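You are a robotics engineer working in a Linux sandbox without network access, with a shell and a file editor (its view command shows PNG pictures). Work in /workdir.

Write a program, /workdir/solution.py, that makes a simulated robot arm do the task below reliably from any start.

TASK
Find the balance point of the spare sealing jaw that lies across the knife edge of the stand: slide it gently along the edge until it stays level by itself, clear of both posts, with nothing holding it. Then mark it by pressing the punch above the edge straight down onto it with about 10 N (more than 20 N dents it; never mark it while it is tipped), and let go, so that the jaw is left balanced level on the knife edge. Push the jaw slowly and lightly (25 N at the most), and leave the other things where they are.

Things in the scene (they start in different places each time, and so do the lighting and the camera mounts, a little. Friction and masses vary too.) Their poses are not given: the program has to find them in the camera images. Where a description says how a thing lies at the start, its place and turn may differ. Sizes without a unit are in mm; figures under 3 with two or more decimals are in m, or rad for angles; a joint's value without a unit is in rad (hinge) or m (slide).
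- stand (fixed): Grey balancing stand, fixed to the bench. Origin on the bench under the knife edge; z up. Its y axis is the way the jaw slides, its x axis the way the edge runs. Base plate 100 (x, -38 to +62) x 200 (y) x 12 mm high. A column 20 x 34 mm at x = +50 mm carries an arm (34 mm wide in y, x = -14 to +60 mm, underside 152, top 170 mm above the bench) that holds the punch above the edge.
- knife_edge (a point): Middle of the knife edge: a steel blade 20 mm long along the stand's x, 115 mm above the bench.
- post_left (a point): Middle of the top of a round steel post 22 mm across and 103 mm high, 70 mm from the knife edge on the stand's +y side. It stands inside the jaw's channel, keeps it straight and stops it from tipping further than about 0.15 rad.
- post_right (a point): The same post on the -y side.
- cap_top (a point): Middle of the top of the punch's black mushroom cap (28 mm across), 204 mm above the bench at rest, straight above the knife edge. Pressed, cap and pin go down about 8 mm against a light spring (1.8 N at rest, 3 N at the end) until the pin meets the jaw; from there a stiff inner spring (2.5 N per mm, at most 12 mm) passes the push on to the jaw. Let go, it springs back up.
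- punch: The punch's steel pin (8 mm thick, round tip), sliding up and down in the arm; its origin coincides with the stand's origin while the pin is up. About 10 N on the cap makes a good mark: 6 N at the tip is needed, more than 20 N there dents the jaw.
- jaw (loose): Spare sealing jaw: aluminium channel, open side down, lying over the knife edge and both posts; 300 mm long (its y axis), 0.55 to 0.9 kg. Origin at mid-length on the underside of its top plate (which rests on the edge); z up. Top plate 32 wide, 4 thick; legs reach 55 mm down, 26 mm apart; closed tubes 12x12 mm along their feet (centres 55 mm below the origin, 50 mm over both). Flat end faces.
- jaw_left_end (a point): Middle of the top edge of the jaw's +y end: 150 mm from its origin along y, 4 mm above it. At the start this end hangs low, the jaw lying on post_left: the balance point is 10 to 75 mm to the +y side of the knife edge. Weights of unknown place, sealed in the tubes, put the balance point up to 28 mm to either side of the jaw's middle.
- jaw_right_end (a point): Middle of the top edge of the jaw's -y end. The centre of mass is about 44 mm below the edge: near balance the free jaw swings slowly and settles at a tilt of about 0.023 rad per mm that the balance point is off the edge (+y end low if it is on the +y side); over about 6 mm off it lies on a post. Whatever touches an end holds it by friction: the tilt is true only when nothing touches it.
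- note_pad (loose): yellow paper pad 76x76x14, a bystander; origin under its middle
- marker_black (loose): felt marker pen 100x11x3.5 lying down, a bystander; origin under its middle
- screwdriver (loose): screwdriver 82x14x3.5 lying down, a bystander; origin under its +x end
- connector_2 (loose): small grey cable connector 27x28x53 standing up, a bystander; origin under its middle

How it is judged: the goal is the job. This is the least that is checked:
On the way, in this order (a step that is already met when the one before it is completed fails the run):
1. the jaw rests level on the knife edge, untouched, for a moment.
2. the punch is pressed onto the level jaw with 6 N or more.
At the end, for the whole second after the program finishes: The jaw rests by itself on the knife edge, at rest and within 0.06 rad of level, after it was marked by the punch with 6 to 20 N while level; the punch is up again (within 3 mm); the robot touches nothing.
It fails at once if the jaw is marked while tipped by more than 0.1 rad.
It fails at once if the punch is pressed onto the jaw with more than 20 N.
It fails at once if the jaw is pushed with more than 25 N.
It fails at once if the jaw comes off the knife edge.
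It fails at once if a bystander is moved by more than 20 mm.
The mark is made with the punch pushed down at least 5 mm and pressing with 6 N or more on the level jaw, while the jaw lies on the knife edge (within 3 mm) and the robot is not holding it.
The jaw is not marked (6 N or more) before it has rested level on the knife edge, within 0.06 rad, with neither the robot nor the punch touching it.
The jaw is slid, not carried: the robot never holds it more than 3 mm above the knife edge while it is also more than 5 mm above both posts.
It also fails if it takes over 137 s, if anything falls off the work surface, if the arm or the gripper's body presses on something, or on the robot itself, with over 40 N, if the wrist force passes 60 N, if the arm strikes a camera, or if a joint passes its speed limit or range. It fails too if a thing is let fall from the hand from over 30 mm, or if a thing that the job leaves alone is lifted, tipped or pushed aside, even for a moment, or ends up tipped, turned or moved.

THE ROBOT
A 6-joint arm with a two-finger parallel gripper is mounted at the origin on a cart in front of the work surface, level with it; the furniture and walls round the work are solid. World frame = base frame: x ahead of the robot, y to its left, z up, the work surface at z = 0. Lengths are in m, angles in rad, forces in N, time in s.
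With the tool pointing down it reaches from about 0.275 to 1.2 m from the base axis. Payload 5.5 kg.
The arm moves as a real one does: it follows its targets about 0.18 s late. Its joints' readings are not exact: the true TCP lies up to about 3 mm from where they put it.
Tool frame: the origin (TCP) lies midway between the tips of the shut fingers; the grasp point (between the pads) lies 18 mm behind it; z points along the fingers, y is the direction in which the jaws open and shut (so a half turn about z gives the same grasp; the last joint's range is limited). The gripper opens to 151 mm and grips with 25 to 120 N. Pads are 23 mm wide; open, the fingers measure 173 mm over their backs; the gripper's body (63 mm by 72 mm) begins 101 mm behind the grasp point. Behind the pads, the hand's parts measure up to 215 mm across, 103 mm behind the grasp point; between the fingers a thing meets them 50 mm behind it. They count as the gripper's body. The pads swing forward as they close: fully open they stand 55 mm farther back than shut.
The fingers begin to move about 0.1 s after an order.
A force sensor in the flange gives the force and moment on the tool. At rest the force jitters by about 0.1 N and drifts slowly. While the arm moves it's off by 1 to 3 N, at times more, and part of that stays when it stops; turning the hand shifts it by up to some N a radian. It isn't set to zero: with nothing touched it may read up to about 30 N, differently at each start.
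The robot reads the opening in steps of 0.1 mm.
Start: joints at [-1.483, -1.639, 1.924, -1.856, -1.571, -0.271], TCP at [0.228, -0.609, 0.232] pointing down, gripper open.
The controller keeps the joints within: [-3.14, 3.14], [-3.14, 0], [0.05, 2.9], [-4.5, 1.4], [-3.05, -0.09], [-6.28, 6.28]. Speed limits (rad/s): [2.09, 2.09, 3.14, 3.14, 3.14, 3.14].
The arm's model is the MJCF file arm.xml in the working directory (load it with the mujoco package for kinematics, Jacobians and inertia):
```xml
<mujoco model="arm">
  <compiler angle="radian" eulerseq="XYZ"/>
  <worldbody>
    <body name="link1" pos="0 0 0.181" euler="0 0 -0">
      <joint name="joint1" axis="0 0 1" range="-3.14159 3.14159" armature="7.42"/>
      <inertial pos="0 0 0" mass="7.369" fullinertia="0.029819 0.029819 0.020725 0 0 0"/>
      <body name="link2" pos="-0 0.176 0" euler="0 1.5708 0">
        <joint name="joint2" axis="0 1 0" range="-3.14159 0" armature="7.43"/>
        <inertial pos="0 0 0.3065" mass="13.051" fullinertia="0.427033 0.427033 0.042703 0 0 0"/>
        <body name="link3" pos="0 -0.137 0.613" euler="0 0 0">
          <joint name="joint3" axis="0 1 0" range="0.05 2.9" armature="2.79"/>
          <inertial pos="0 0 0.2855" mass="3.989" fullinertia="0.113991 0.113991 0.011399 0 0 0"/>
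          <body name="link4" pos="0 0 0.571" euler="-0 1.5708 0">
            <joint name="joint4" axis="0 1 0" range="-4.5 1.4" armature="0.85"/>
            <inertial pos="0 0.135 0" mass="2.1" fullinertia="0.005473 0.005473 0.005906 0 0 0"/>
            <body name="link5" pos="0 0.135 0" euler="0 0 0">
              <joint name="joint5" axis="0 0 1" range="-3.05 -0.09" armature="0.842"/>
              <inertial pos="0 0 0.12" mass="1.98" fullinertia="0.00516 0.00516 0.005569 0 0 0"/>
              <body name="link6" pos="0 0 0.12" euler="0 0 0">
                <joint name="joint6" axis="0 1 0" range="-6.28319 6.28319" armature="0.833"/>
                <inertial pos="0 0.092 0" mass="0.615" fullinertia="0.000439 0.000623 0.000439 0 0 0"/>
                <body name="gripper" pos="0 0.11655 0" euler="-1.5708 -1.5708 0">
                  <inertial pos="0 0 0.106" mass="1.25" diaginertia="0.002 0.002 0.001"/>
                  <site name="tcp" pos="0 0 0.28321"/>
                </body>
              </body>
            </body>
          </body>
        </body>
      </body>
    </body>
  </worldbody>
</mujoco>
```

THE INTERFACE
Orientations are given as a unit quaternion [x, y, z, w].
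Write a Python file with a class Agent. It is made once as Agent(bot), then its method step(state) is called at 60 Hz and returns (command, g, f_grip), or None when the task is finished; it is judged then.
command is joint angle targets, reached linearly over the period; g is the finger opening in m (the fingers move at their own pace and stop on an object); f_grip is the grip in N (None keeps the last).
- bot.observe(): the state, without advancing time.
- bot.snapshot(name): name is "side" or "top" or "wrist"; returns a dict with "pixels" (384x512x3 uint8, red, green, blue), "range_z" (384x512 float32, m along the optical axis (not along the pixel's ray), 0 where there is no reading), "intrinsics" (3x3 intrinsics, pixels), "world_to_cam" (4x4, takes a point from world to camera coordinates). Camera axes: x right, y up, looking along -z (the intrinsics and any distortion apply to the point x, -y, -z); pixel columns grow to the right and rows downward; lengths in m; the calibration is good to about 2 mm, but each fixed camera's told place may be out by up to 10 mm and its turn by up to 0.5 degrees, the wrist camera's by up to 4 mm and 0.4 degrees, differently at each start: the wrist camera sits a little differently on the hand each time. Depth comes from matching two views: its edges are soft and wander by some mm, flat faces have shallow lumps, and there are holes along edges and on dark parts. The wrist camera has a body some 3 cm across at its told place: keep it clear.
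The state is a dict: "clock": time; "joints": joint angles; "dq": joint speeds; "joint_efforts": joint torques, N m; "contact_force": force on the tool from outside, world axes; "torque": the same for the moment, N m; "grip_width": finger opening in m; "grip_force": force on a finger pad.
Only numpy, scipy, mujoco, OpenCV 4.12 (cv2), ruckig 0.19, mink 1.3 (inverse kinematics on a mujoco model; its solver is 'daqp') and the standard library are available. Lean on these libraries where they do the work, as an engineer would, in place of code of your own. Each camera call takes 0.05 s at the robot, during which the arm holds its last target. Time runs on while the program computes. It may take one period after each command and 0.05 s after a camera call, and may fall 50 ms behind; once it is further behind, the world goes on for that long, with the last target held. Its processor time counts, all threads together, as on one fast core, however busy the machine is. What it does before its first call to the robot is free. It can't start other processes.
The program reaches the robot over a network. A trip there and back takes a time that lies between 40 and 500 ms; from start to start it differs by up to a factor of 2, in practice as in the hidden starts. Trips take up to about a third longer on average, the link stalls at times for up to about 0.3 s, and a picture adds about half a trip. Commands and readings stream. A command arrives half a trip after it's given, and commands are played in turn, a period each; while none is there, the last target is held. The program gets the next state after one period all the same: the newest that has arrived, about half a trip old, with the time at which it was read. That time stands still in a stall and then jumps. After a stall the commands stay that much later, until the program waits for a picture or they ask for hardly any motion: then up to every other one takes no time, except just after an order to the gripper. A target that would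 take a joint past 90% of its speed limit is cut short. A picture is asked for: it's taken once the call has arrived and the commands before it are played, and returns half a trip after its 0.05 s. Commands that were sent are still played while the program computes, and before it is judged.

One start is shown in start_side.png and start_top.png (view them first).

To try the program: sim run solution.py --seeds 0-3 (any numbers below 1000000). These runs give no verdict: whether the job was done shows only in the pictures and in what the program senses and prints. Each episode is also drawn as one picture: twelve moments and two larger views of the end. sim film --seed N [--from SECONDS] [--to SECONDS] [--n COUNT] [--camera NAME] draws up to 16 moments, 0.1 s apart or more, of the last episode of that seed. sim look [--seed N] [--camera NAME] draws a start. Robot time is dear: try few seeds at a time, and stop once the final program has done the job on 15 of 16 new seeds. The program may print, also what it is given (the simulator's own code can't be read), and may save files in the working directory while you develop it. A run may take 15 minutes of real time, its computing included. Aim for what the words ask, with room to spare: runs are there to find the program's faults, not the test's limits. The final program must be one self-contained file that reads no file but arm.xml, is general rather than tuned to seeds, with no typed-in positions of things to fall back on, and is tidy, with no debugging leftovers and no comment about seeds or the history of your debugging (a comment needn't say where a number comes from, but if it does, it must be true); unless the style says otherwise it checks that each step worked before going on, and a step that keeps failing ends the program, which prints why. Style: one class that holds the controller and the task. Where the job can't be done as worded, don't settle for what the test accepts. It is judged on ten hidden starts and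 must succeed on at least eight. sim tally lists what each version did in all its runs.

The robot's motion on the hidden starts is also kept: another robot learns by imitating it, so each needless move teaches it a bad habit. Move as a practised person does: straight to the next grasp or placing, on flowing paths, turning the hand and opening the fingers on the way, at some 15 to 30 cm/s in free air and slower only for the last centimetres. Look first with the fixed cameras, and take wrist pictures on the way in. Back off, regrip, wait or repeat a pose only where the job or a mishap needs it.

View /workdir/start_side.png

View /workdir/start_top.png

```bash
cd /workdir; ls -la; sim --help; sim run --help; sim look --help; nproc; python -V
```

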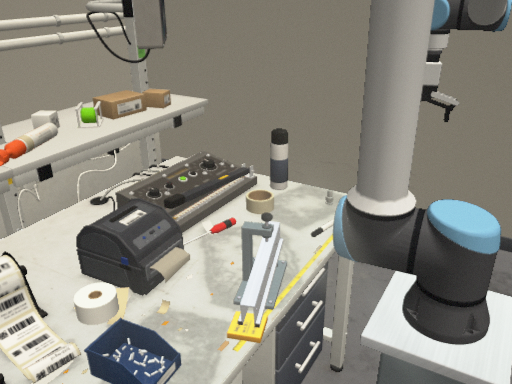

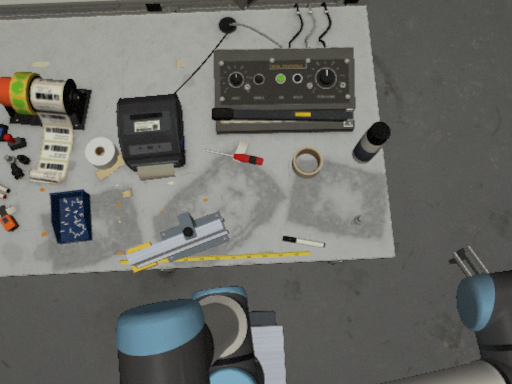

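```text
total 628
drwxr-xr-x  3 agent agent   4096 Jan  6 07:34 .
drwxr-xr-x 23 root  root    4096 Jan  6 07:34 ..
-rw-r--r--  1 agent agent   1917 Jan  1  1970 arm.xml
drwxr-xr-x  2 agent agent   4096 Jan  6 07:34 pics
-rw-r--r--  1 agent agent 316930 Jan  1  1970 start_side.png
-rw-r--r--  1 agent agent 305189 Jan  1  1970 start_top.png
usage: sim [-h] {run,look,film,tally} ...

positional arguments:
  {run,look,film,tally}

options:
  -h, --help            show this help message and exit
usage: sim run [-h] [--seeds SEEDS] [--film] program

positional arguments:
  program

options:
  -h, --help     show this help message and exit
  --seeds SEEDS
  --film
usage: sim look [-h] [--seed SEED] [--camera CAMERA]

options:
  -h, --help       show this help message and exit
  --seed SEED
  --camera CAMERA
4
Python 3.13.15
```

```bash
cd /workdir; ls pics; for s in 1 2 3 4; do sim look --seed $s; done; sim look --seed 1 --camera top; sim film --help; sim tally; ls pics; pip list 2>/dev/null
```

```text
picture: /workdir/pics/look_1.png
picture: /workdir/pics/look_2.png
picture: /workdir/pics/look_3.png
picture: /workdir/pics/look_4.png
picture: /workdir/pics/look_5.png
usage: sim film [-h] [--seed SEED] [--from START] [--to STOP] [--n N]
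                [--camera CAMERA]

options:
  -h, --help       show this help message and exit
  --seed SEED
  --from START
  --to STOP
  --n N
  --camera CAMERA
no runs yet
look_1.png
look_2.png
look_3.png
look_4.png
look_5.png
```

View /workdir/pics/look_1.png

View /workdir/pics/look_2.png

View /workdir/pics/look_3.png

View /workdir/pics/look_4.png

View /workdir/pics/look_5.png

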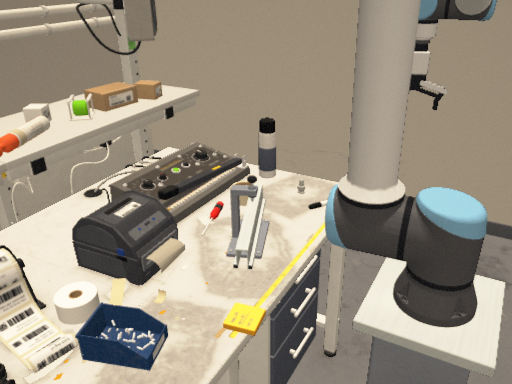

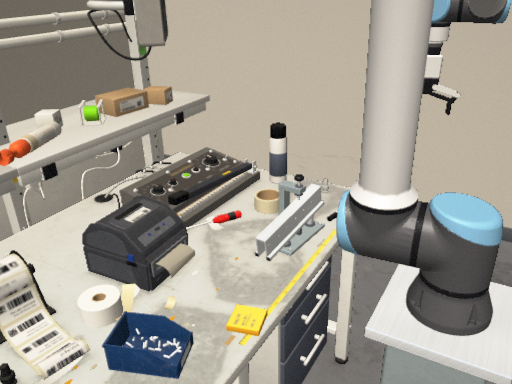

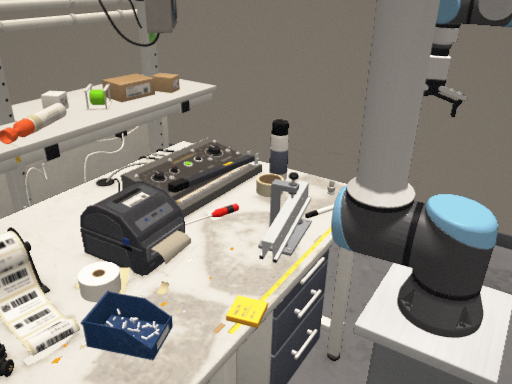

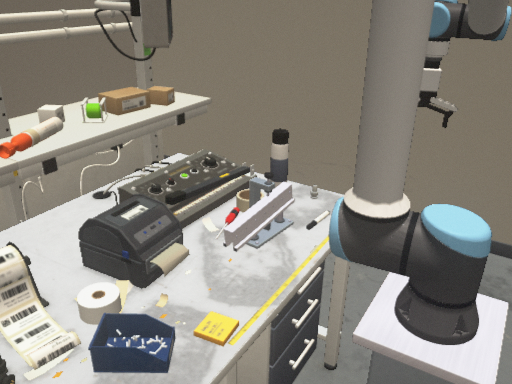

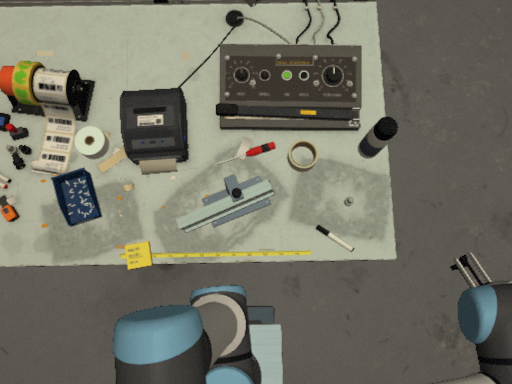

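```bash
cd /workdir; mkdir -p dev data; cat > dev/probe.py <<'E'
import numpy as np, pickle, time, os
class Agent:
    def __init__(s, bot):
        s.bot=bot
    def step(s, st):
        d={'st':st}
        for n in ('top','side','wrist'):
            d[n]=s.bot.snapshot(n); print(n, s.bot.observe()['clock'])
        d['top2']=s.bot.snapshot('top')
        print(st)
        k=len(os.listdir('/workdir/data'))
        pickle.dump(d,open('/workdir/data/p%d_%d.pkl'%(k,os.getpid()),'wb'))
        return None
E
sim run dev/probe.py --seeds 0-5; ls data
```

```text
seed 0: ran (4.79 s)
  peaks (forces smoothed over 0.04 s; joint_speed as a share of its limit): {'wrist_N': 0.03, 'joint_speed': 0.0}
  printed:
    top 0.575
    side 1.5
    wrist 2.3
    {'clock': 0.0, 'joints': array([-1.48300158, -1.63870068,  1.92420292, -1.85629952, -1.57079831,
           -0.27100408]), 'dq': array([ 5.16597965e-04, -2.34249432e-04, -1.04745167e-03, -7.07521005e-05,
           -7.77550344e-04, -1.87925518e-04]), 'joint_efforts': array([ 1.32334582e-02, -4.00577271e+01, -4.72139423e+01, -4.55125902e+00,
            1.05031884e-02,  8.76509939e-03]), 'contact_force': array([  4.19238438,   7.61192447, -12.72153269]), 'torque': array([ 0.24948007, -0.01871568,  0.07150373]), 'grip_force': 0.0, 'grip_width': 0.150756}
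seed 1: ran (4.29 s)
  peaks (forces smoothed over 0.04 s; joint_speed as a share of its limit): {'wrist_N': 0.03, 'joint_speed': 0.0}
  printed:
    top 0.5167
    side 1.15
    wrist 1.85
    {'clock': 0.0, 'joints': array([-1.48299965, -1.63869891,  1.92420023, -1.85630145, -1.57079777,
           -0.27099896]), 'dq': array([-0.00013719,  0.00022662, -0.00090801,  0.00028338,  0.00104173,
            0.000637  ]), 'joint_efforts': array([ 1.79817836e-02, -4.00864402e+01, -4.72031050e+01, -4.54800723e+00,
            3.46995978e-02,  2.03971980e-02]), 'contact_force': array([ 1.01036763, -7.57454634, -3.28899587]), 'torque': array([0.02061108, 0.00183745, 0.00947005]), 'grip_force': 0.0, 'grip_width': 0.150756}
seed 2: ran (4.73 s)
  peaks (forces smoothed over 0.04 s; joint_speed as a share of its limit): {'wrist_N': 0.03, 'joint_speed': 0.0}
  printed:
    top 0.5333
    side 1.425
    wrist 2.2417
    {'clock': 0.0, 'joints': array([-1.48299705, -1.63869885,  1.92420147, -1.8562997 , -1.57079987,
           -0.27099741]), 'dq': array([-0.00025509, -0.00036365,  0.00050054,  0.00066384,  0.00058363,
           -0.0008831 ]), 'joint_efforts': array([ 1.33121191e-02, -4.01057414e+01, -4.72147980e+01, -4.55169553e+00,
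            1.24900382e-02, -1.57662567e-02]), 'contact_force': array([ -0.3174397 ,  -2.6250225 , -11.00187101]), 'torque': array([ 0.0645306 , -0.1651346 ,  0.03819909]), 'grip_force': 0.0, 'grip_width': 0.150756}
seed 3: ran (3.58 s)
  peaks (forces smoothed over 0.04 s; joint_speed as a share of its limit): {'wrist_N': 0.03, 'joint_speed': 0.0}
  printed:
    top 0.4083
    side 0.9167
    wrist 1.5667
    {'clock': 0.0, 'joints': array([-1.48299892, -1.6386992 ,  1.92419954, -1.85629992, -1.57079517,
           -0.27099998]), 'dq': array([-4.10784196e-04,  5.32338741e-04,  2.79026516e-06,  8.52036907e-04,
           -1.76004684e-04, -6.61084149e-04]), 'joint_efforts': array([-5.01448466e-03, -4.01381695e+01, -4.72197310e+01, -4.52712987e+00,
            2.28227405e-02, -3.13357534e-03]), 'contact_force': array([3.6895144 , 0.2025901 , 0.76923377]), 'torque': array([-0.0073135 , -0.04755467,  0.03316732]), 'grip_force': 0.0, 'grip_width': 0.150756}
seed 4: ran (4.93 s)
  peaks (forces smoothed over 0.04 s; joint_speed as a share of its limit): {'wrist_N': 0.03, 'joint_speed': 0.0}
  printed:
    top 0.6083
    side 1.6583
    wrist 2.4667
    {'clock': 0.0, 'joints': array([-1.48299919, -1.63869883,  1.92420093, -1.85629837, -1.57079737,
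           -0.27100011]), 'dq': array([-5.95001220e-05,  2.83840912e-04, -3.69589228e-04, -9.92825033e-05,
           -4.25597131e-04,  3.69659859e-05]), 'joint_efforts': array([ 9.49345717e-03, -4.01227307e+01, -4.72198291e+01, -4.54301223e+00,
           -7.09223613e-03, -1.19757304e-02]), 'contact_force': array([-9.42894715, -0.98640628, -2.73842491]), 'torque': array([-0.04689354,  0.26024154,  0.07511163]), 'grip_force': 0.0, 'grip_width': 0.150756}
seed 5: ran (4.29 s)
  peaks (forces smoothed over 0.04 s; joint_speed as a share of its limit): {'wrist_N': 0.03, 'joint_speed': 0.0}
  printed:
    top 0.5667
    side 1.2667
    wrist 2.0333
    {'clock': 0.0, 'joints': array([-1.48299877, -1.63870088,  1.92420042, -1.85630287, -1.570797  ,
           -0.27100254]), 'dq': array([ 0.00030073,  0.00105775, -0.0005616 , -0.0005211 ,  0.00030215,
           -0.00020279]), 'joint_efforts': array([ 1.16593321e-02, -4.01628623e+01, -4.72417609e+01, -4.53291997e+00,
           -1.29691322e-02,  1.02006667e-02]), 'contact_force': array([ 1.55639226, -8.88566382, -1.80447977]), 'torque': array([-0.61072399, -0.05542527, -0.25898983]), 'grip_force': 0.0, 'grip_width': 0.150756}
6 run
p0_977.pkl
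p1_975.pkl
p2_978.pkl
p3_973.pkl
p4_1006.pkl
p5_1009.pkl
```

```bash
cd /workdir; cat > dev/v1.py <<'E'
import pickle,glob,numpy as np,cv2,mujoco
np.set_printoptions(precision=4,suppress=True,linewidth=150)
m=mujoco.MjModel.from_xml_path('arm.xml');D=mujoco.MjData(m)
def cloud(s):
    K=s['intrinsics'];z=s['range_z'];v,u=np.mgrid[:384,:512]
    p=np.stack([(u-K[0,2])/K[0,0]*z,-(v-K[1,2])/K[1,1]*z,-z],-1)
    T=np.linalg.inv(s['world_to_cam']);return p@T[:3,:3].T+T[:3,3]
rows=[]
for f in sorted(glob.glob('data/p*.pkl')):
    d=pickle.load(open(f,'rb'))
    D.qpos[:]=d['st']['joints'];mujoco.mj_kinematics(m,D)
    Tt=np.eye(4);Tt[:3,:3]=D.site_xmat[0].reshape(3,3);Tt[:3,3]=D.site_xpos[0]
    if not rows:
        print(Tt, d['top'].keys())
        for n in('top','side','wrist'): print(n,d[n]['intrinsics'],np.linalg.inv(d[n]['world_to_cam']),sep='\n')
    print(np.linalg.inv(Tt)@np.linalg.inv(d['wrist']['world_to_cam']))
    r=[]
    for n in('top','side','wrist'):
        P=cloud(d[n]);h=np.clip((P[...,2]+.02)/.25,0,1)
        c=cv2.applyColorMap((h*255).astype('u1'),cv2.COLORMAP_TURBO);c[d[n]['range_z']==0]=0
        r.append(c)
    r.append(d['wrist']['pixels'][...,::-1])
    rows.append(np.hstack(r))
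cv2.imwrite('pics/v.png',np.vstack(rows[:3]))
E
python dev/v1.py
```

View /workdir/pics/v.png

```text
[[ 0.3512 -0.9363 -0.      0.2282]
 [-0.9363 -0.3512  0.     -0.6086]
 [-0.      0.     -1.      0.232 ]
 [ 0.      0.      0.      1.    ]] dict_keys(['pixels', 'range_z', 'intrinsics', 'world_to_cam'])
top
[[449.4767   0.     250.1621]
 [  0.     449.4767 198.2379]
 [  0.       0.       1.    ]]
[[-0.0121  0.9816 -0.1906  0.2734]
 [-0.9999 -0.0125 -0.0006 -0.0641]
 [-0.003   0.1905  0.9817  1.4454]
 [ 0.      0.      0.      1.    ]]
side
[[459.9424   0.     259.7281]
 [  0.     459.9424 193.7399]
 [  0.       0.       1.    ]]
[[-0.8495  0.2539 -0.4625 -0.0768]
 [-0.5269 -0.3628  0.7686  0.9678]
 [ 0.0273  0.8966  0.442   0.724 ]
 [ 0.      0.      0.      1.    ]]
wrist
[[347.6149   0.     253.3499]
 [  0.     347.6149 191.0607]
 [  0.       0.       1.    ]]
[[-0.9362  0.3275  0.1276  0.2623]
 [-0.3515 -0.8718 -0.3413 -0.703 ]
 [-0.0005 -0.3644  0.9312  0.4548]
 [ 0.      0.      0.      1.    ]]
[[ 0.0003  0.9312  0.3644  0.1003]
 [ 1.     -0.0005  0.0004  0.0013]
 [ 0.0005  0.3644 -0.9312 -0.2228]
 [ 0.      0.      0.      1.    ]]
[[ 0.0003  0.9312  0.3644  0.1003]
 [ 1.     -0.0005  0.0004  0.0013]
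 [ 0.0005  0.3644 -0.9312 -0.2228]
 [ 0.      0.      0.      1.    ]]
[[ 0.0003  0.9312  0.3644  0.1003]
 [ 1.     -0.0005  0.0004  0.0013]
 [ 0.0005  0.3644 -0.9312 -0.2228]
 [ 0.      0.      0.      1.    ]]
[[ 0.0003  0.9312  0.3644  0.1003]
 [ 1.     -0.0005  0.0004  0.0013]
 [ 0.0005  0.3644 -0.9312 -0.2228]
 [ 0.      0.      0.      1.    ]]
[[ 0.0003  0.9312  0.3644  0.1003]
 [ 1.     -0.0005  0.0004  0.0013]
 [ 0.0005  0.3644 -0.9312 -0.2228]
 [ 0.      0.      0.      1.    ]]
[[ 0.0003  0.9312  0.3644  0.1003]
 [ 1.     -0.0005  0.0004  0.0013]
 [ 0.0005  0.3644 -0.9312 -0.2228]
 [ 0.      0.      0.      1.    ]]
```

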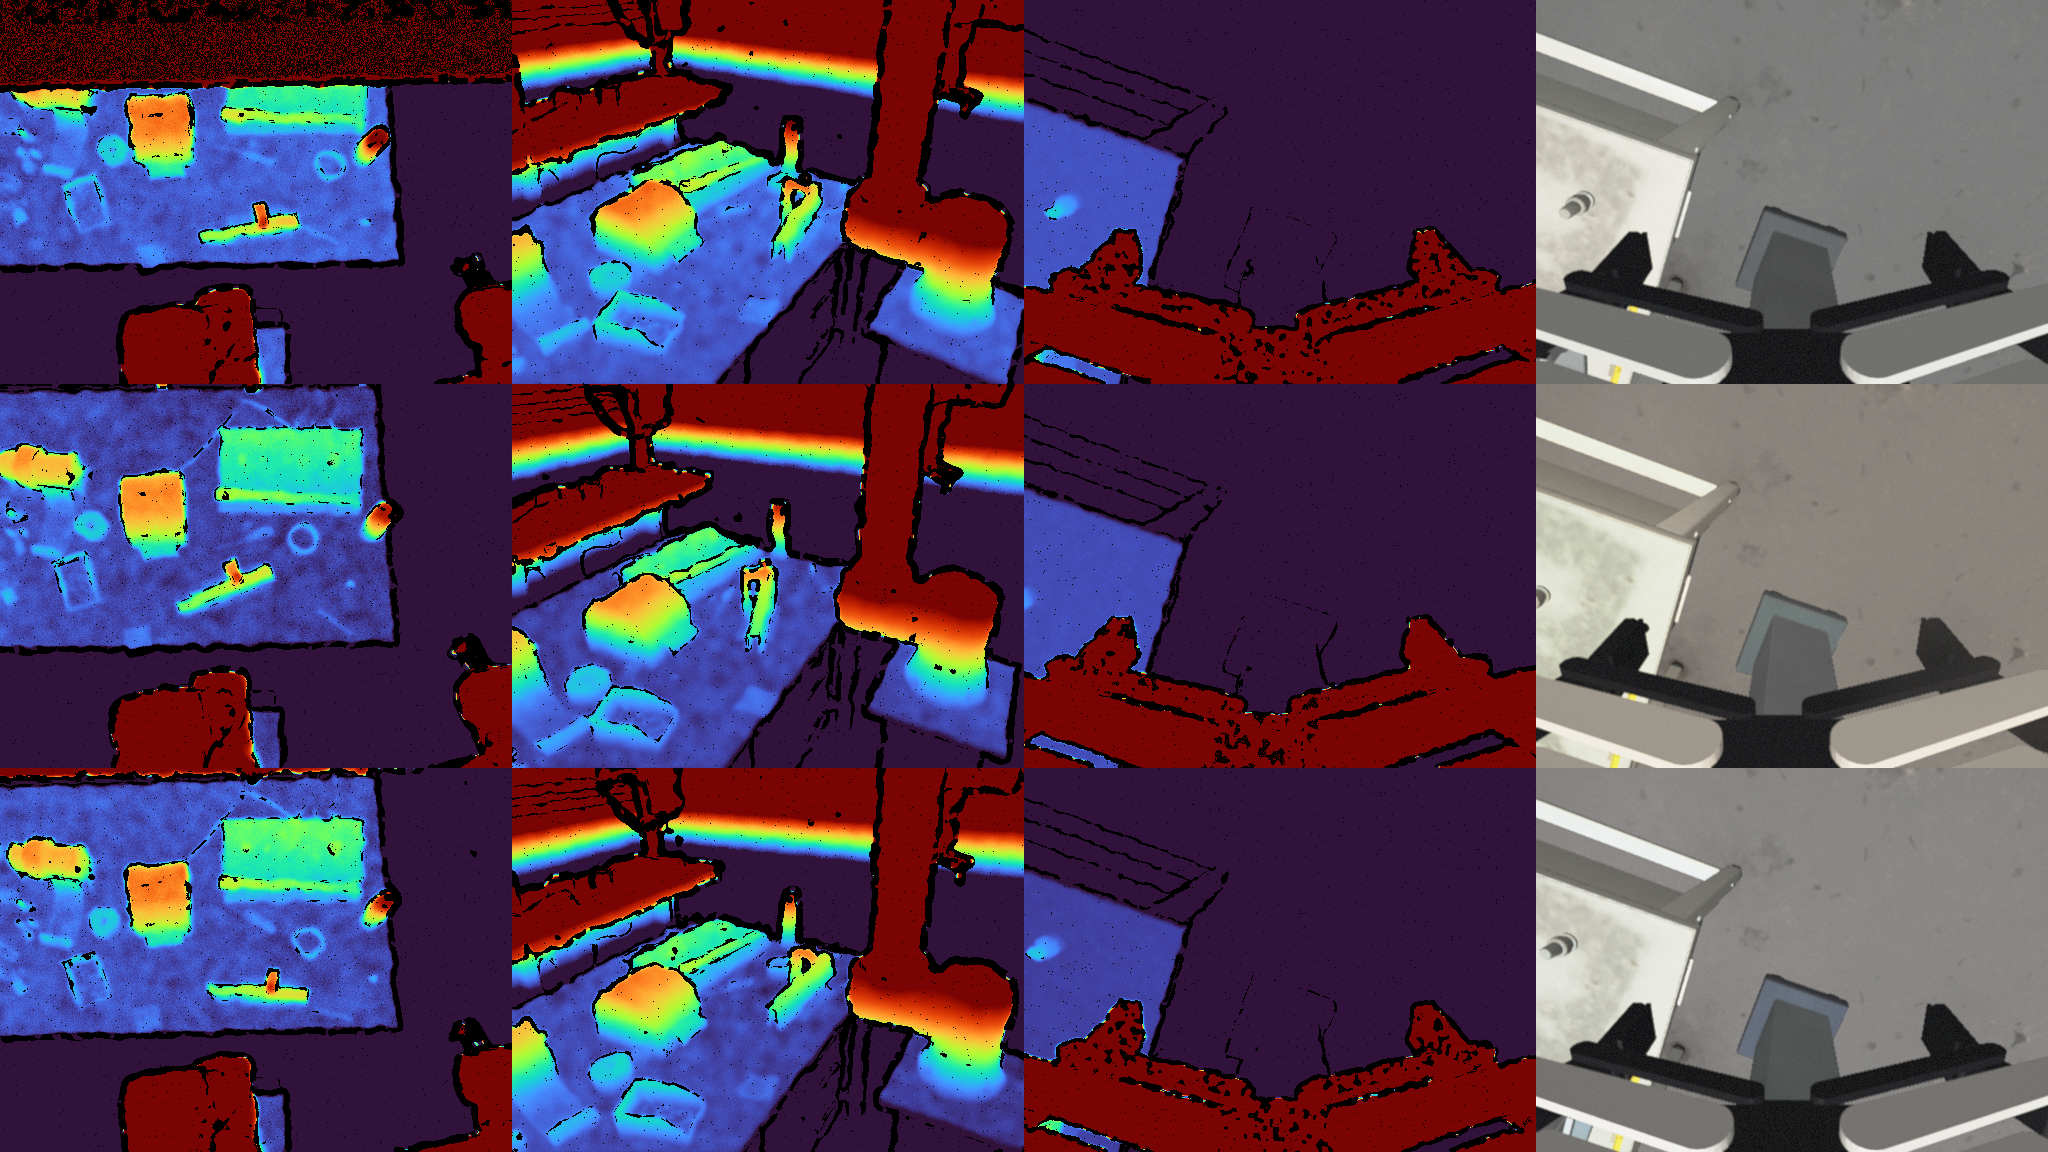

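```bash
cd /workdir; cat > dev/v2.py <<'E'
import pickle,glob,numpy as np,cv2,time
np.set_printoptions(precision=4,suppress=True,linewidth=150)
def cloud(s):
    K=s['intrinsics'];z=s['range_z'];v,u=np.mgrid[:384,:512]
    p=np.stack([(u-K[0,2])/K[0,0]*z,-(v-K[1,2])/K[1,1]*z,-z],-1)
    T=np.linalg.inv(s['world_to_cam']);return (p@T[:3,:3].T+T[:3,3])[z>0]
rows=[];cols=[]
for f in sorted(glob.glob('data/p*.pkl')):
    d=pickle.load(open(f,'rb'));r=[]
    for n in('top','side'):
        P=cloud(d[n]);B=P[(abs(P[:,2])<.03)&(P[:,0]>.3)]
        A=np.c_[B[:,:2],np.ones(len(B))];k=np.ones(len(B),bool)
        for t in(.015,.008,.006):
            c=np.linalg.lstsq(A[k],B[k,2],rcond=None)[0];k=abs(A@c-B[:,2])<t
        print(f,n,c,np.std((A@c-B[:,2])[k]), np.percentile(B[k,0],.5))
        P[:,2]-=P[:,:2]@c[:2]+c[2]
        P=P[(P[:,0]>.2)&(P[:,0]<1)&(abs(P[:,1])<.6)&(P[:,2]<.4)&(P[:,2]>-.02)]
        H=np.zeros((200,300));np.maximum.at(H,(((1-P[:,0])/.004).astype(int),((.6-P[:,1])/.004).astype(int)),P[:,2]+.02)
        r.append(cv2.resize(cv2.applyColorMap((np.clip(H/.3,0,1)*255).astype('u1'),cv2.COLORMAP_TURBO),None,fx=1.6,fy=1.6,interpolation=0))
    r.append(cv2.resize(d['top']['pixels'][...,::-1],(427,320)))
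    rows.append(np.hstack(r))
cv2.imwrite('pics/v.png',np.vstack(rows))
E
python dev/v2.py
```

View /workdir/pics/v.png

```text
data/p0_977.pkl top [ 0.0034 -0.0047  0.0052] 0.00311433957891064 0.3511206186312203
data/p0_977.pkl side [-0.0019 -0.0023  0.0085] 0.003005757730593422 0.3444836224320575
data/p1_975.pkl top [-0.0031  0.0067 -0.0009] 0.00307133604180414 0.346776071630212
data/p1_975.pkl side [-0.0006 -0.     -0.0011] 0.0028425777999392687 0.34035332359128656
data/p2_978.pkl top [0.0013 0.0041 0.0007] 0.0031227575927000387 0.3615082049390663
data/p2_978.pkl side [ 0.0051  0.0058 -0.0049] 0.002828035523001792 0.3527250092457364
data/p3_973.pkl top [-0.003   0.0021  0.0093] 0.00308944723875104 0.3569800929636126
data/p3_973.pkl side [ 0.0042  0.0006 -0.0149] 0.0030319179688181944 0.3415345318920323
data/p4_1006.pkl top [-0.0031  0.0026 -0.0001] 0.0030647962028476816 0.34604613116440336
data/p4_1006.pkl side [-0.0002  0.0021 -0.0025] 0.002800057459076814 0.3430615533420557
data/p5_1009.pkl top [ 0.      0.0005 -0.0025] 0.0031207107627022777 0.35312939670188953
data/p5_1009.pkl side [ 0.0036  0.003  -0.0049] 0.00283837555973429 0.3429199065459273
```

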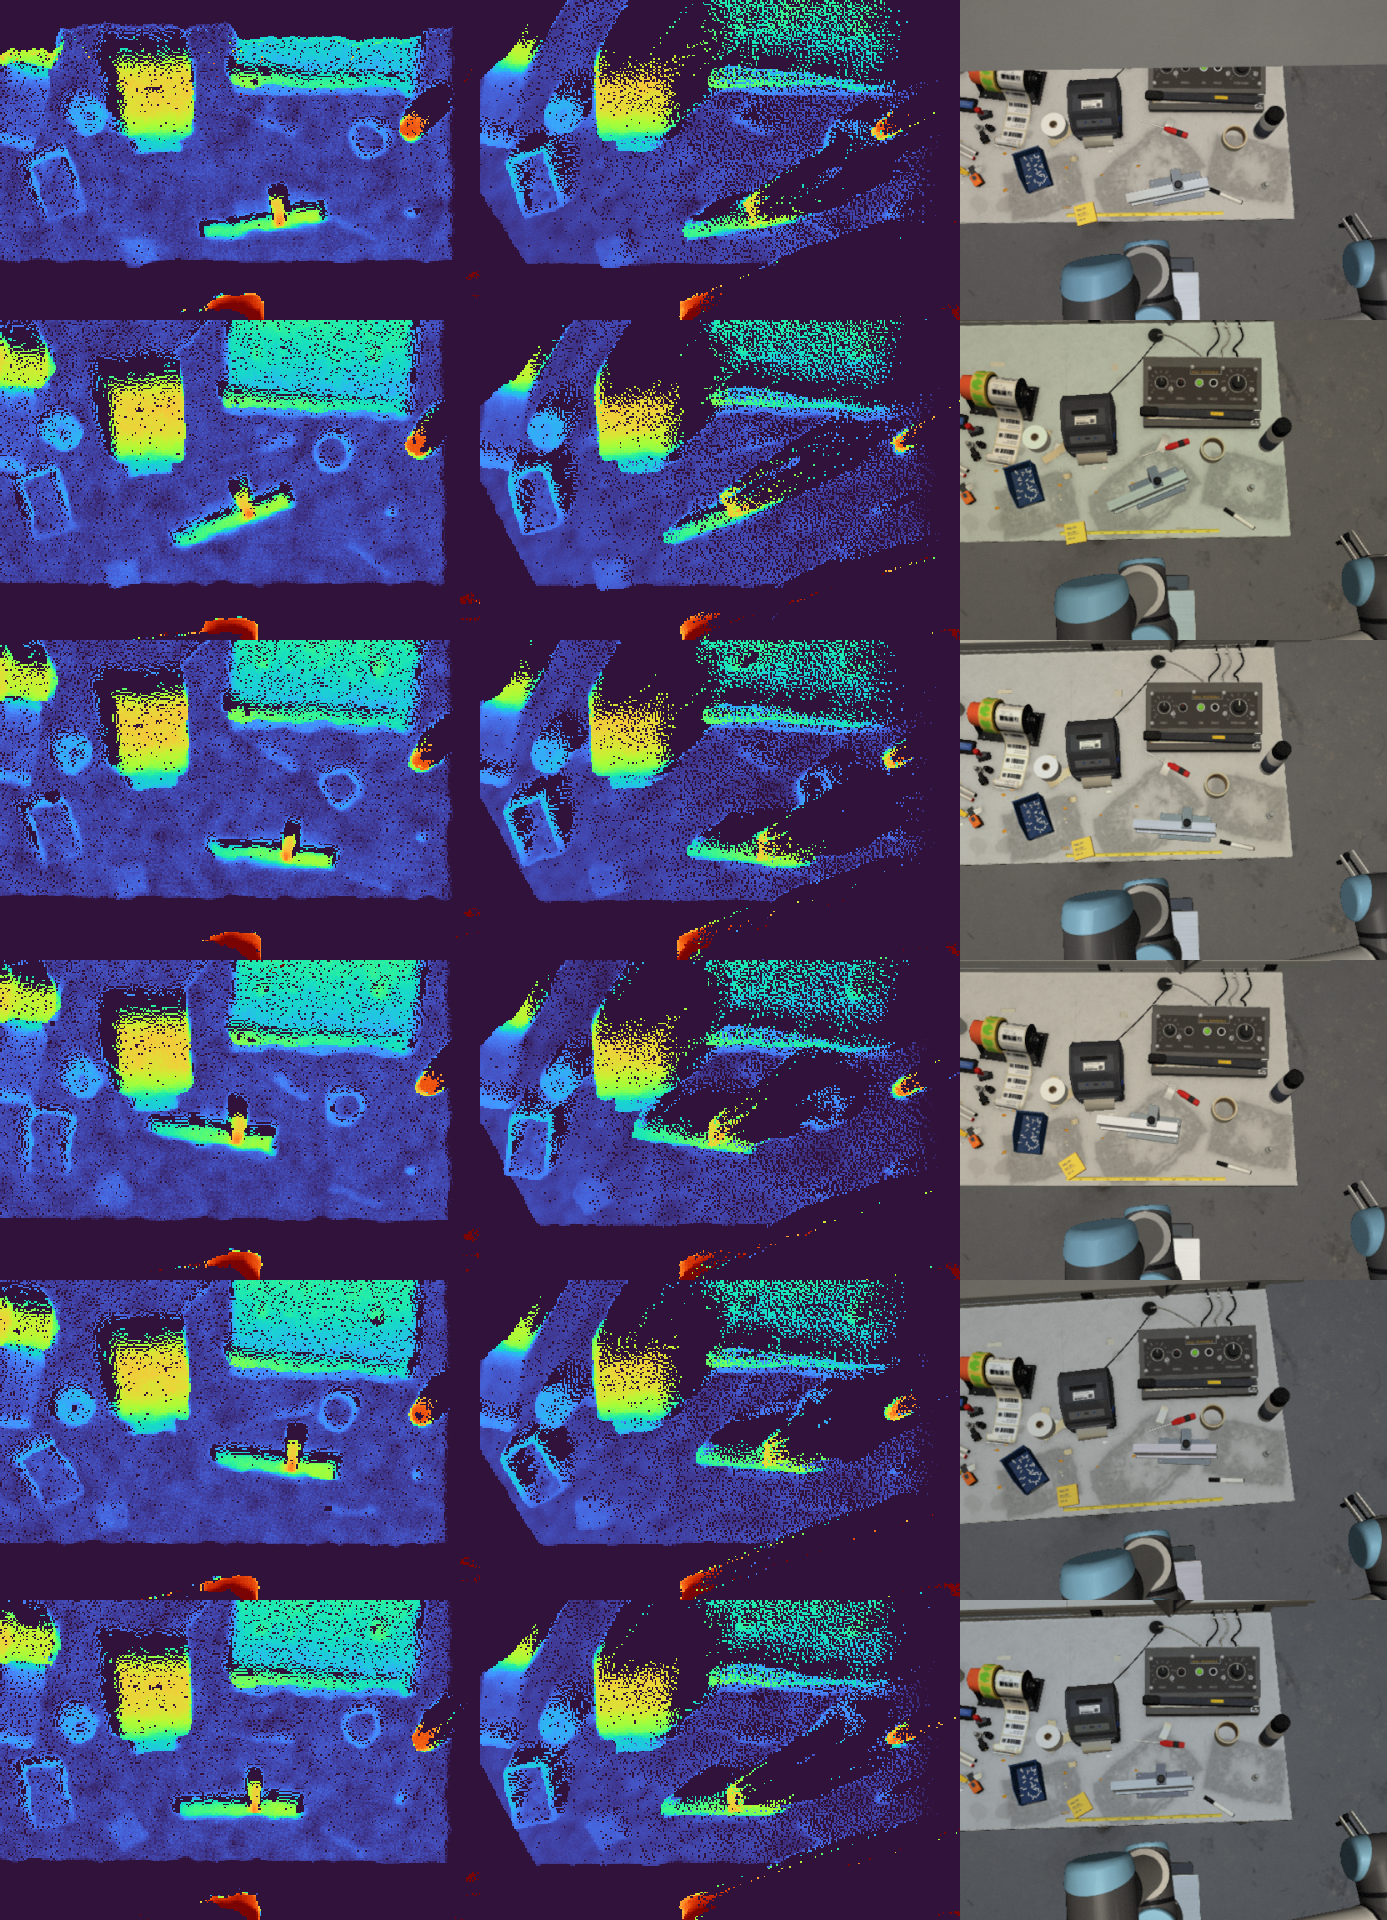

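```bash
cd /workdir; cat > dev/base.py <<'E'
import numpy as np, cv2, mujoco, mink, pickle, os
from ruckig import Ruckig, InputParameter, Trajectory, Synchronization
DT=1/60
class Agent:
    def __init__(s, bot):
        s.bot=bot
        s.model=mujoco.MjModel.from_xml_path('arm.xml')
        s.cfg=mink.Configuration(s.model); s.data=mujoco.MjData(s.model)
        s.ft=mink.FrameTask('tcp','site',1.,1.)
        s.lim=[mink.ConfigurationLimit(s.model)]
        s.g=.151; s.job=None; s.log=[]; s.pics=[]
    def step(s,st):
        s.st=st
        if s.job is None:
            s.cfg.update(st['joints']); s.pose=s.fk(st['joints']); s.job=s.run()
        try: next(s.job)
        except StopIteration:
            pickle.dump(dict(log=s.log,pics=s.pics,x=s.x),open('/workdir/data/%s_%.3f_%.3f.pkl'%(s.tag,*s.x[0]),'wb')); return None
        s.log.append(np.r_[st['clock'],s.pose,s.fk(st['joints']),st['contact_force'],st['torque'],st['grip_width']])
        x,y,z,a=s.pose;c,n=np.cos(a),np.sin(a)
        R=np.array([[c,n,0],[n,-c,0],[0,0,-1]])
        s.ft.set_target(mink.SE3.from_rotation_and_translation(mink.SO3.from_matrix(R),s.pose[:3]))
        for _ in range(2):
            s.cfg.integrate_inplace(mink.solve_ik(s.cfg,[s.ft],DT,'daqp',1e-8,limits=s.lim),DT)
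        return s.cfg.q.copy(),s.g,25.
    def fk(s,q):
        s.data.qpos[:]=q;mujoco.mj_kinematics(s.model,s.data);R=s.data.site_xmat[0]
        return np.r_[s.data.site_xpos[0],np.arctan2(R[3],R[0])]
    def move(s,goal,v,a=.6):
        d=goal-s.pose;L=max(np.linalg.norm(d[:3]),abs(d[3])*.2,1e-6)
        i=InputParameter(1);i.target_position=[L];i.max_velocity=[v];i.max_acceleration=[a];i.max_jerk=[a*6]
        t=Trajectory(1);Ruckig(1).calculate(i,t);p=s.pose.copy()
        for k in range(1,int(t.duration/DT)+2):
            s.pose=p+d*t.at_time(min(k*DT,t.duration))[0][0]/L;yield
    def wait(s,t):
        for _ in range(int(t/DT)):yield
    def snap(s,n):
        t=s.st['clock'];p=s.bot.snapshot(n);o=s.bot.observe();s.pics.append((n,p,t,o,s.pose.copy(),len(s.log)));return p
    @staticmethod
    def cloud(s):
        K=s['intrinsics'];z=s['range_z'];v,u=np.mgrid[:384,:512]
        p=np.stack([(u-K[0,2])/K[0,0]*z,-(v-K[1,2])/K[1,1]*z,-z],-1)[z>0]
        T=np.linalg.inv(s['world_to_cam']);return p@T[:3,:3].T+T[:3,3]
    @staticmethod
    def coarse(P):
        P=P[(P[:,0]>.25)&(P[:,0]<1.1)&(abs(P[:,1])<.7)&(P[:,2]<.3)&(P[:,2]>-.035)]
        B=P[P[:,2]<.035][::7];A=np.c_[B[:,:2],np.ones(len(B))];k=np.ones(len(B),bool)
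        for t in(.015,.008,.006):
            c=np.linalg.lstsq(A[k],B[k,2],rcond=None)[0];k=abs(A@c-B[:,2])<t
        P[:,2]-=P[:,:2]@c[:2]+c[2];P=P[P[:,2]>.07]
        ij=((P[:,:2]-[.25,-.7])/.005).astype(int);M=np.zeros((171,281),'u1');M[ij[:,0],ij[:,1]]=1
        M=cv2.morphologyEx(M,cv2.MORPH_CLOSE,np.ones((3,3)))
        bulk=cv2.dilate(cv2.erode(M,np.ones((15,15))),np.ones((21,21)));M[bulk>0]=0
        n,lab=cv2.connectedComponents(M);l=lab[ij[:,0],ij[:,1]]
        for i in range(1,n):
            Q=P[l==i]
            J=Q[Q[:,2]<.15]
            if len(J)<200:continue
            vx,vy,x0,y0=cv2.fitLine(J[:,:2].astype('f4'),cv2.DIST_WELSCH,0.02,1e-4,1e-4).ravel()
            e=np.array([vx,vy]);m=np.array([x0,y0]);J=J[abs((J[:,:2]-m)@[vy,-vx])<.02]
            t=(J[:,:2]-m)@e;sl=np.polyfit(t,J[:,2],1)[0]
            if sl>0:e,t,sl=-e,-t,-sl
            lo,hi=np.percentile(t,[.5,99.5]);U=Q[Q[:,2]>.16]
            if not(.25<hi-lo<.34 and len(U)>20):continue
            y=np.median((U[:,:2]-m)@e)
            return m+e*y,np.arctan2(-e[0],e[1]),hi-y,hi-lo,sl
    def at(s,x,y,z):
        o,a=s.x[:2];c,n=np.cos(a),np.sin(a)
        return np.array([o[0]+c*x-n*y,o[1]+n*x+c*y,z,a-np.pi/2])
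E
cat > dev/t.py <<'E'
import sys,glob,pickle;sys.path.insert(0,'dev')
from base import *
for f in sorted(glob.glob('data/p*.pkl')):
    d=pickle.load(open(f,'rb'))
    for n in('top','top2','side'):print(n,Agent.coarse(Agent.cloud(d[n])))
E
python dev/t.py
cp dev/base.py dev/probe2.py; cat >> dev/probe2.py <<'E'
    tag='q'
    def run(s):
        s.x=s.coarse(s.cloud(s.snap('top')));L=s.x[2];print(s.x)
        s.g=.08
        yield from s.move(s.at(0,.085,.25),.3)
        yield from s.wait(.3)
        s.snap('wrist');s.g=0
        yield from s.move(s.at(0,L+.05,.2),.2)
        yield from s.move(s.at(0,L+.05,.08),.2)
        yield from s.wait(.5)
        s.snap('wrist');s.snap('side')
        yield from s.wait(1)
        for dy,dz,v in((-.01,0,.01),(.003,0,.01),(-.01,0,.02),(0,.005,.01),(.003,0,.005)):
            L+=dy;z=s.pose[2]+dz
            yield from s.move(s.at(0,L+.05,z),v,.2)
            yield from s.wait(1)
        s.snap('wrist')
E
sim run dev/probe2.py --seeds 0-1
```

```text
top (array([ 0.44389756, -0.098041  ]), np.float32(0.14347002), np.float64(0.1853880106342857), np.float64(0.29242844283367775), np.float64(-0.11914440986351645))
top2 (array([ 0.44369868, -0.09773917]), np.float32(0.14597817), np.float64(0.18328361565740897), np.float64(0.28734740295190364), np.float64(-0.1280681987985365))
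side (array([ 0.44075967, -0.07871098]), np.float32(0.13557132), np.float64(0.17049764550927748), np.float64(0.2907725261903874), np.float64(-0.08156661924417681))
top (array([ 0.50878666, -0.02151613]), np.float32(0.34785324), np.float64(0.18545474405361295), np.float64(0.2925122542721659), np.float64(-0.09816739069131226))
top2 (array([ 0.50761844, -0.02154858]), np.float32(0.34240663), np.float64(0.18250834894796647), np.float64(0.28915762334922357), np.float64(-0.10342042443053591))
side (array([ 0.51270206, -0.03320052]), np.float32(0.34814152), np.float64(0.18163856279427926), np.float64(0.3077688141892841), np.float64(-0.10214729421020084))
top (array([ 0.45260395, -0.11564752]), np.float32(-0.12366481), np.float64(0.18673916508385374), np.float64(0.29617890894983745), np.float64(-0.11958487855202121))
top2 (array([ 0.45305325, -0.11470137]), np.float32(-0.12149628), np.float64(0.18833226784912924), np.float64(0.29839401395803367), np.float64(-0.11321097448062649))
side (array([ 0.45296688, -0.0996461 ]), np.float32(-0.09873887), np.float64(0.18136810289874386), np.float64(0.30372028223225395), np.float64(-0.09158480991708241))
top (array([0.54509645, 0.00804646]), np.float32(-0.16799064), np.float64(0.20534269675248012), np.float64(0.2928332731161255), np.float64(-0.10479016346444242))
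top2 (array([0.54499073, 0.01228926]), np.float32(-0.17218646), np.float64(0.19847298599175872), np.float64(0.28807328200902405), np.float64(-0.10122757811528645))
side (array([0.53829052, 0.02003528]), np.float32(-0.14243169), np.float64(0.1986563831409014), np.float64(0.2981937311765367), np.float64(-0.08188651126891969))
top (array([ 0.52710965, -0.1252814 ]), np.float32(-0.13878436), np.float64(0.18276269724488517), np.float64(0.2921628567290324), np.float64(-0.11213266418371297))
top2 (array([ 0.52809965, -0.12256535]), np.float32(-0.13919576), np.float64(0.1834729867226891), np.float64(0.2939783514921903), np.float64(-0.1050916873436026))
side (array([ 0.53517583, -0.114718  ]), np.float32(-0.10218639), np.float64(0.17396748656936092), np.float64(0.30322108429650174), np.float64(-0.07200150264333323))
top (array([ 0.47281612, -0.03577058]), np.float32(-0.017044261), np.float64(0.18411650184731457), np.float64(0.2934817994307701), np.float64(-0.09655120649773362))
top2 (array([ 0.47264693, -0.03609993]), np.float32(-0.007976607), np.float64(0.18532186250070232), np.float64(0.29589705432187696), np.float64(-0.09286101145542214))
side (array([ 0.47339046, -0.02907402]), np.float32(0.0016341963), np.float64(0.17415379482201654), np.float64(0.3025077082112502), np.float64(-0.09276053110682612))
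seed 0: ran (22.07 s)
  peaks (forces smoothed over 0.04 s; joint_speed as a share of its limit): {'wrist_N': 1.19, 'joint_speed': 0.32}
  printed:
    (array([0.54509645, 0.00804646]), np.float32(-0.16799064), np.float64(0.20534269675248012), np.float64(0.2928332731161255), np.float64(-0.10479016346444242))
seed 1: ran (21.16 s)
  peaks (forces smoothed over 0.04 s; joint_speed as a share of its limit): {'wrist_N': 1.37, 'joint_speed': 0.35}
  printed:
    (array([ 0.50878666, -0.02151613]), np.float32(0.34785324), np.float64(0.18545474405361295), np.float64(0.2925122542721659), np.float64(-0.09816739069131226))
seed 0 drawn, picture: /workdir/pics/film_8_0.png
seed 1 drawn, picture: /workdir/pics/film_8_1.png
2 run
```

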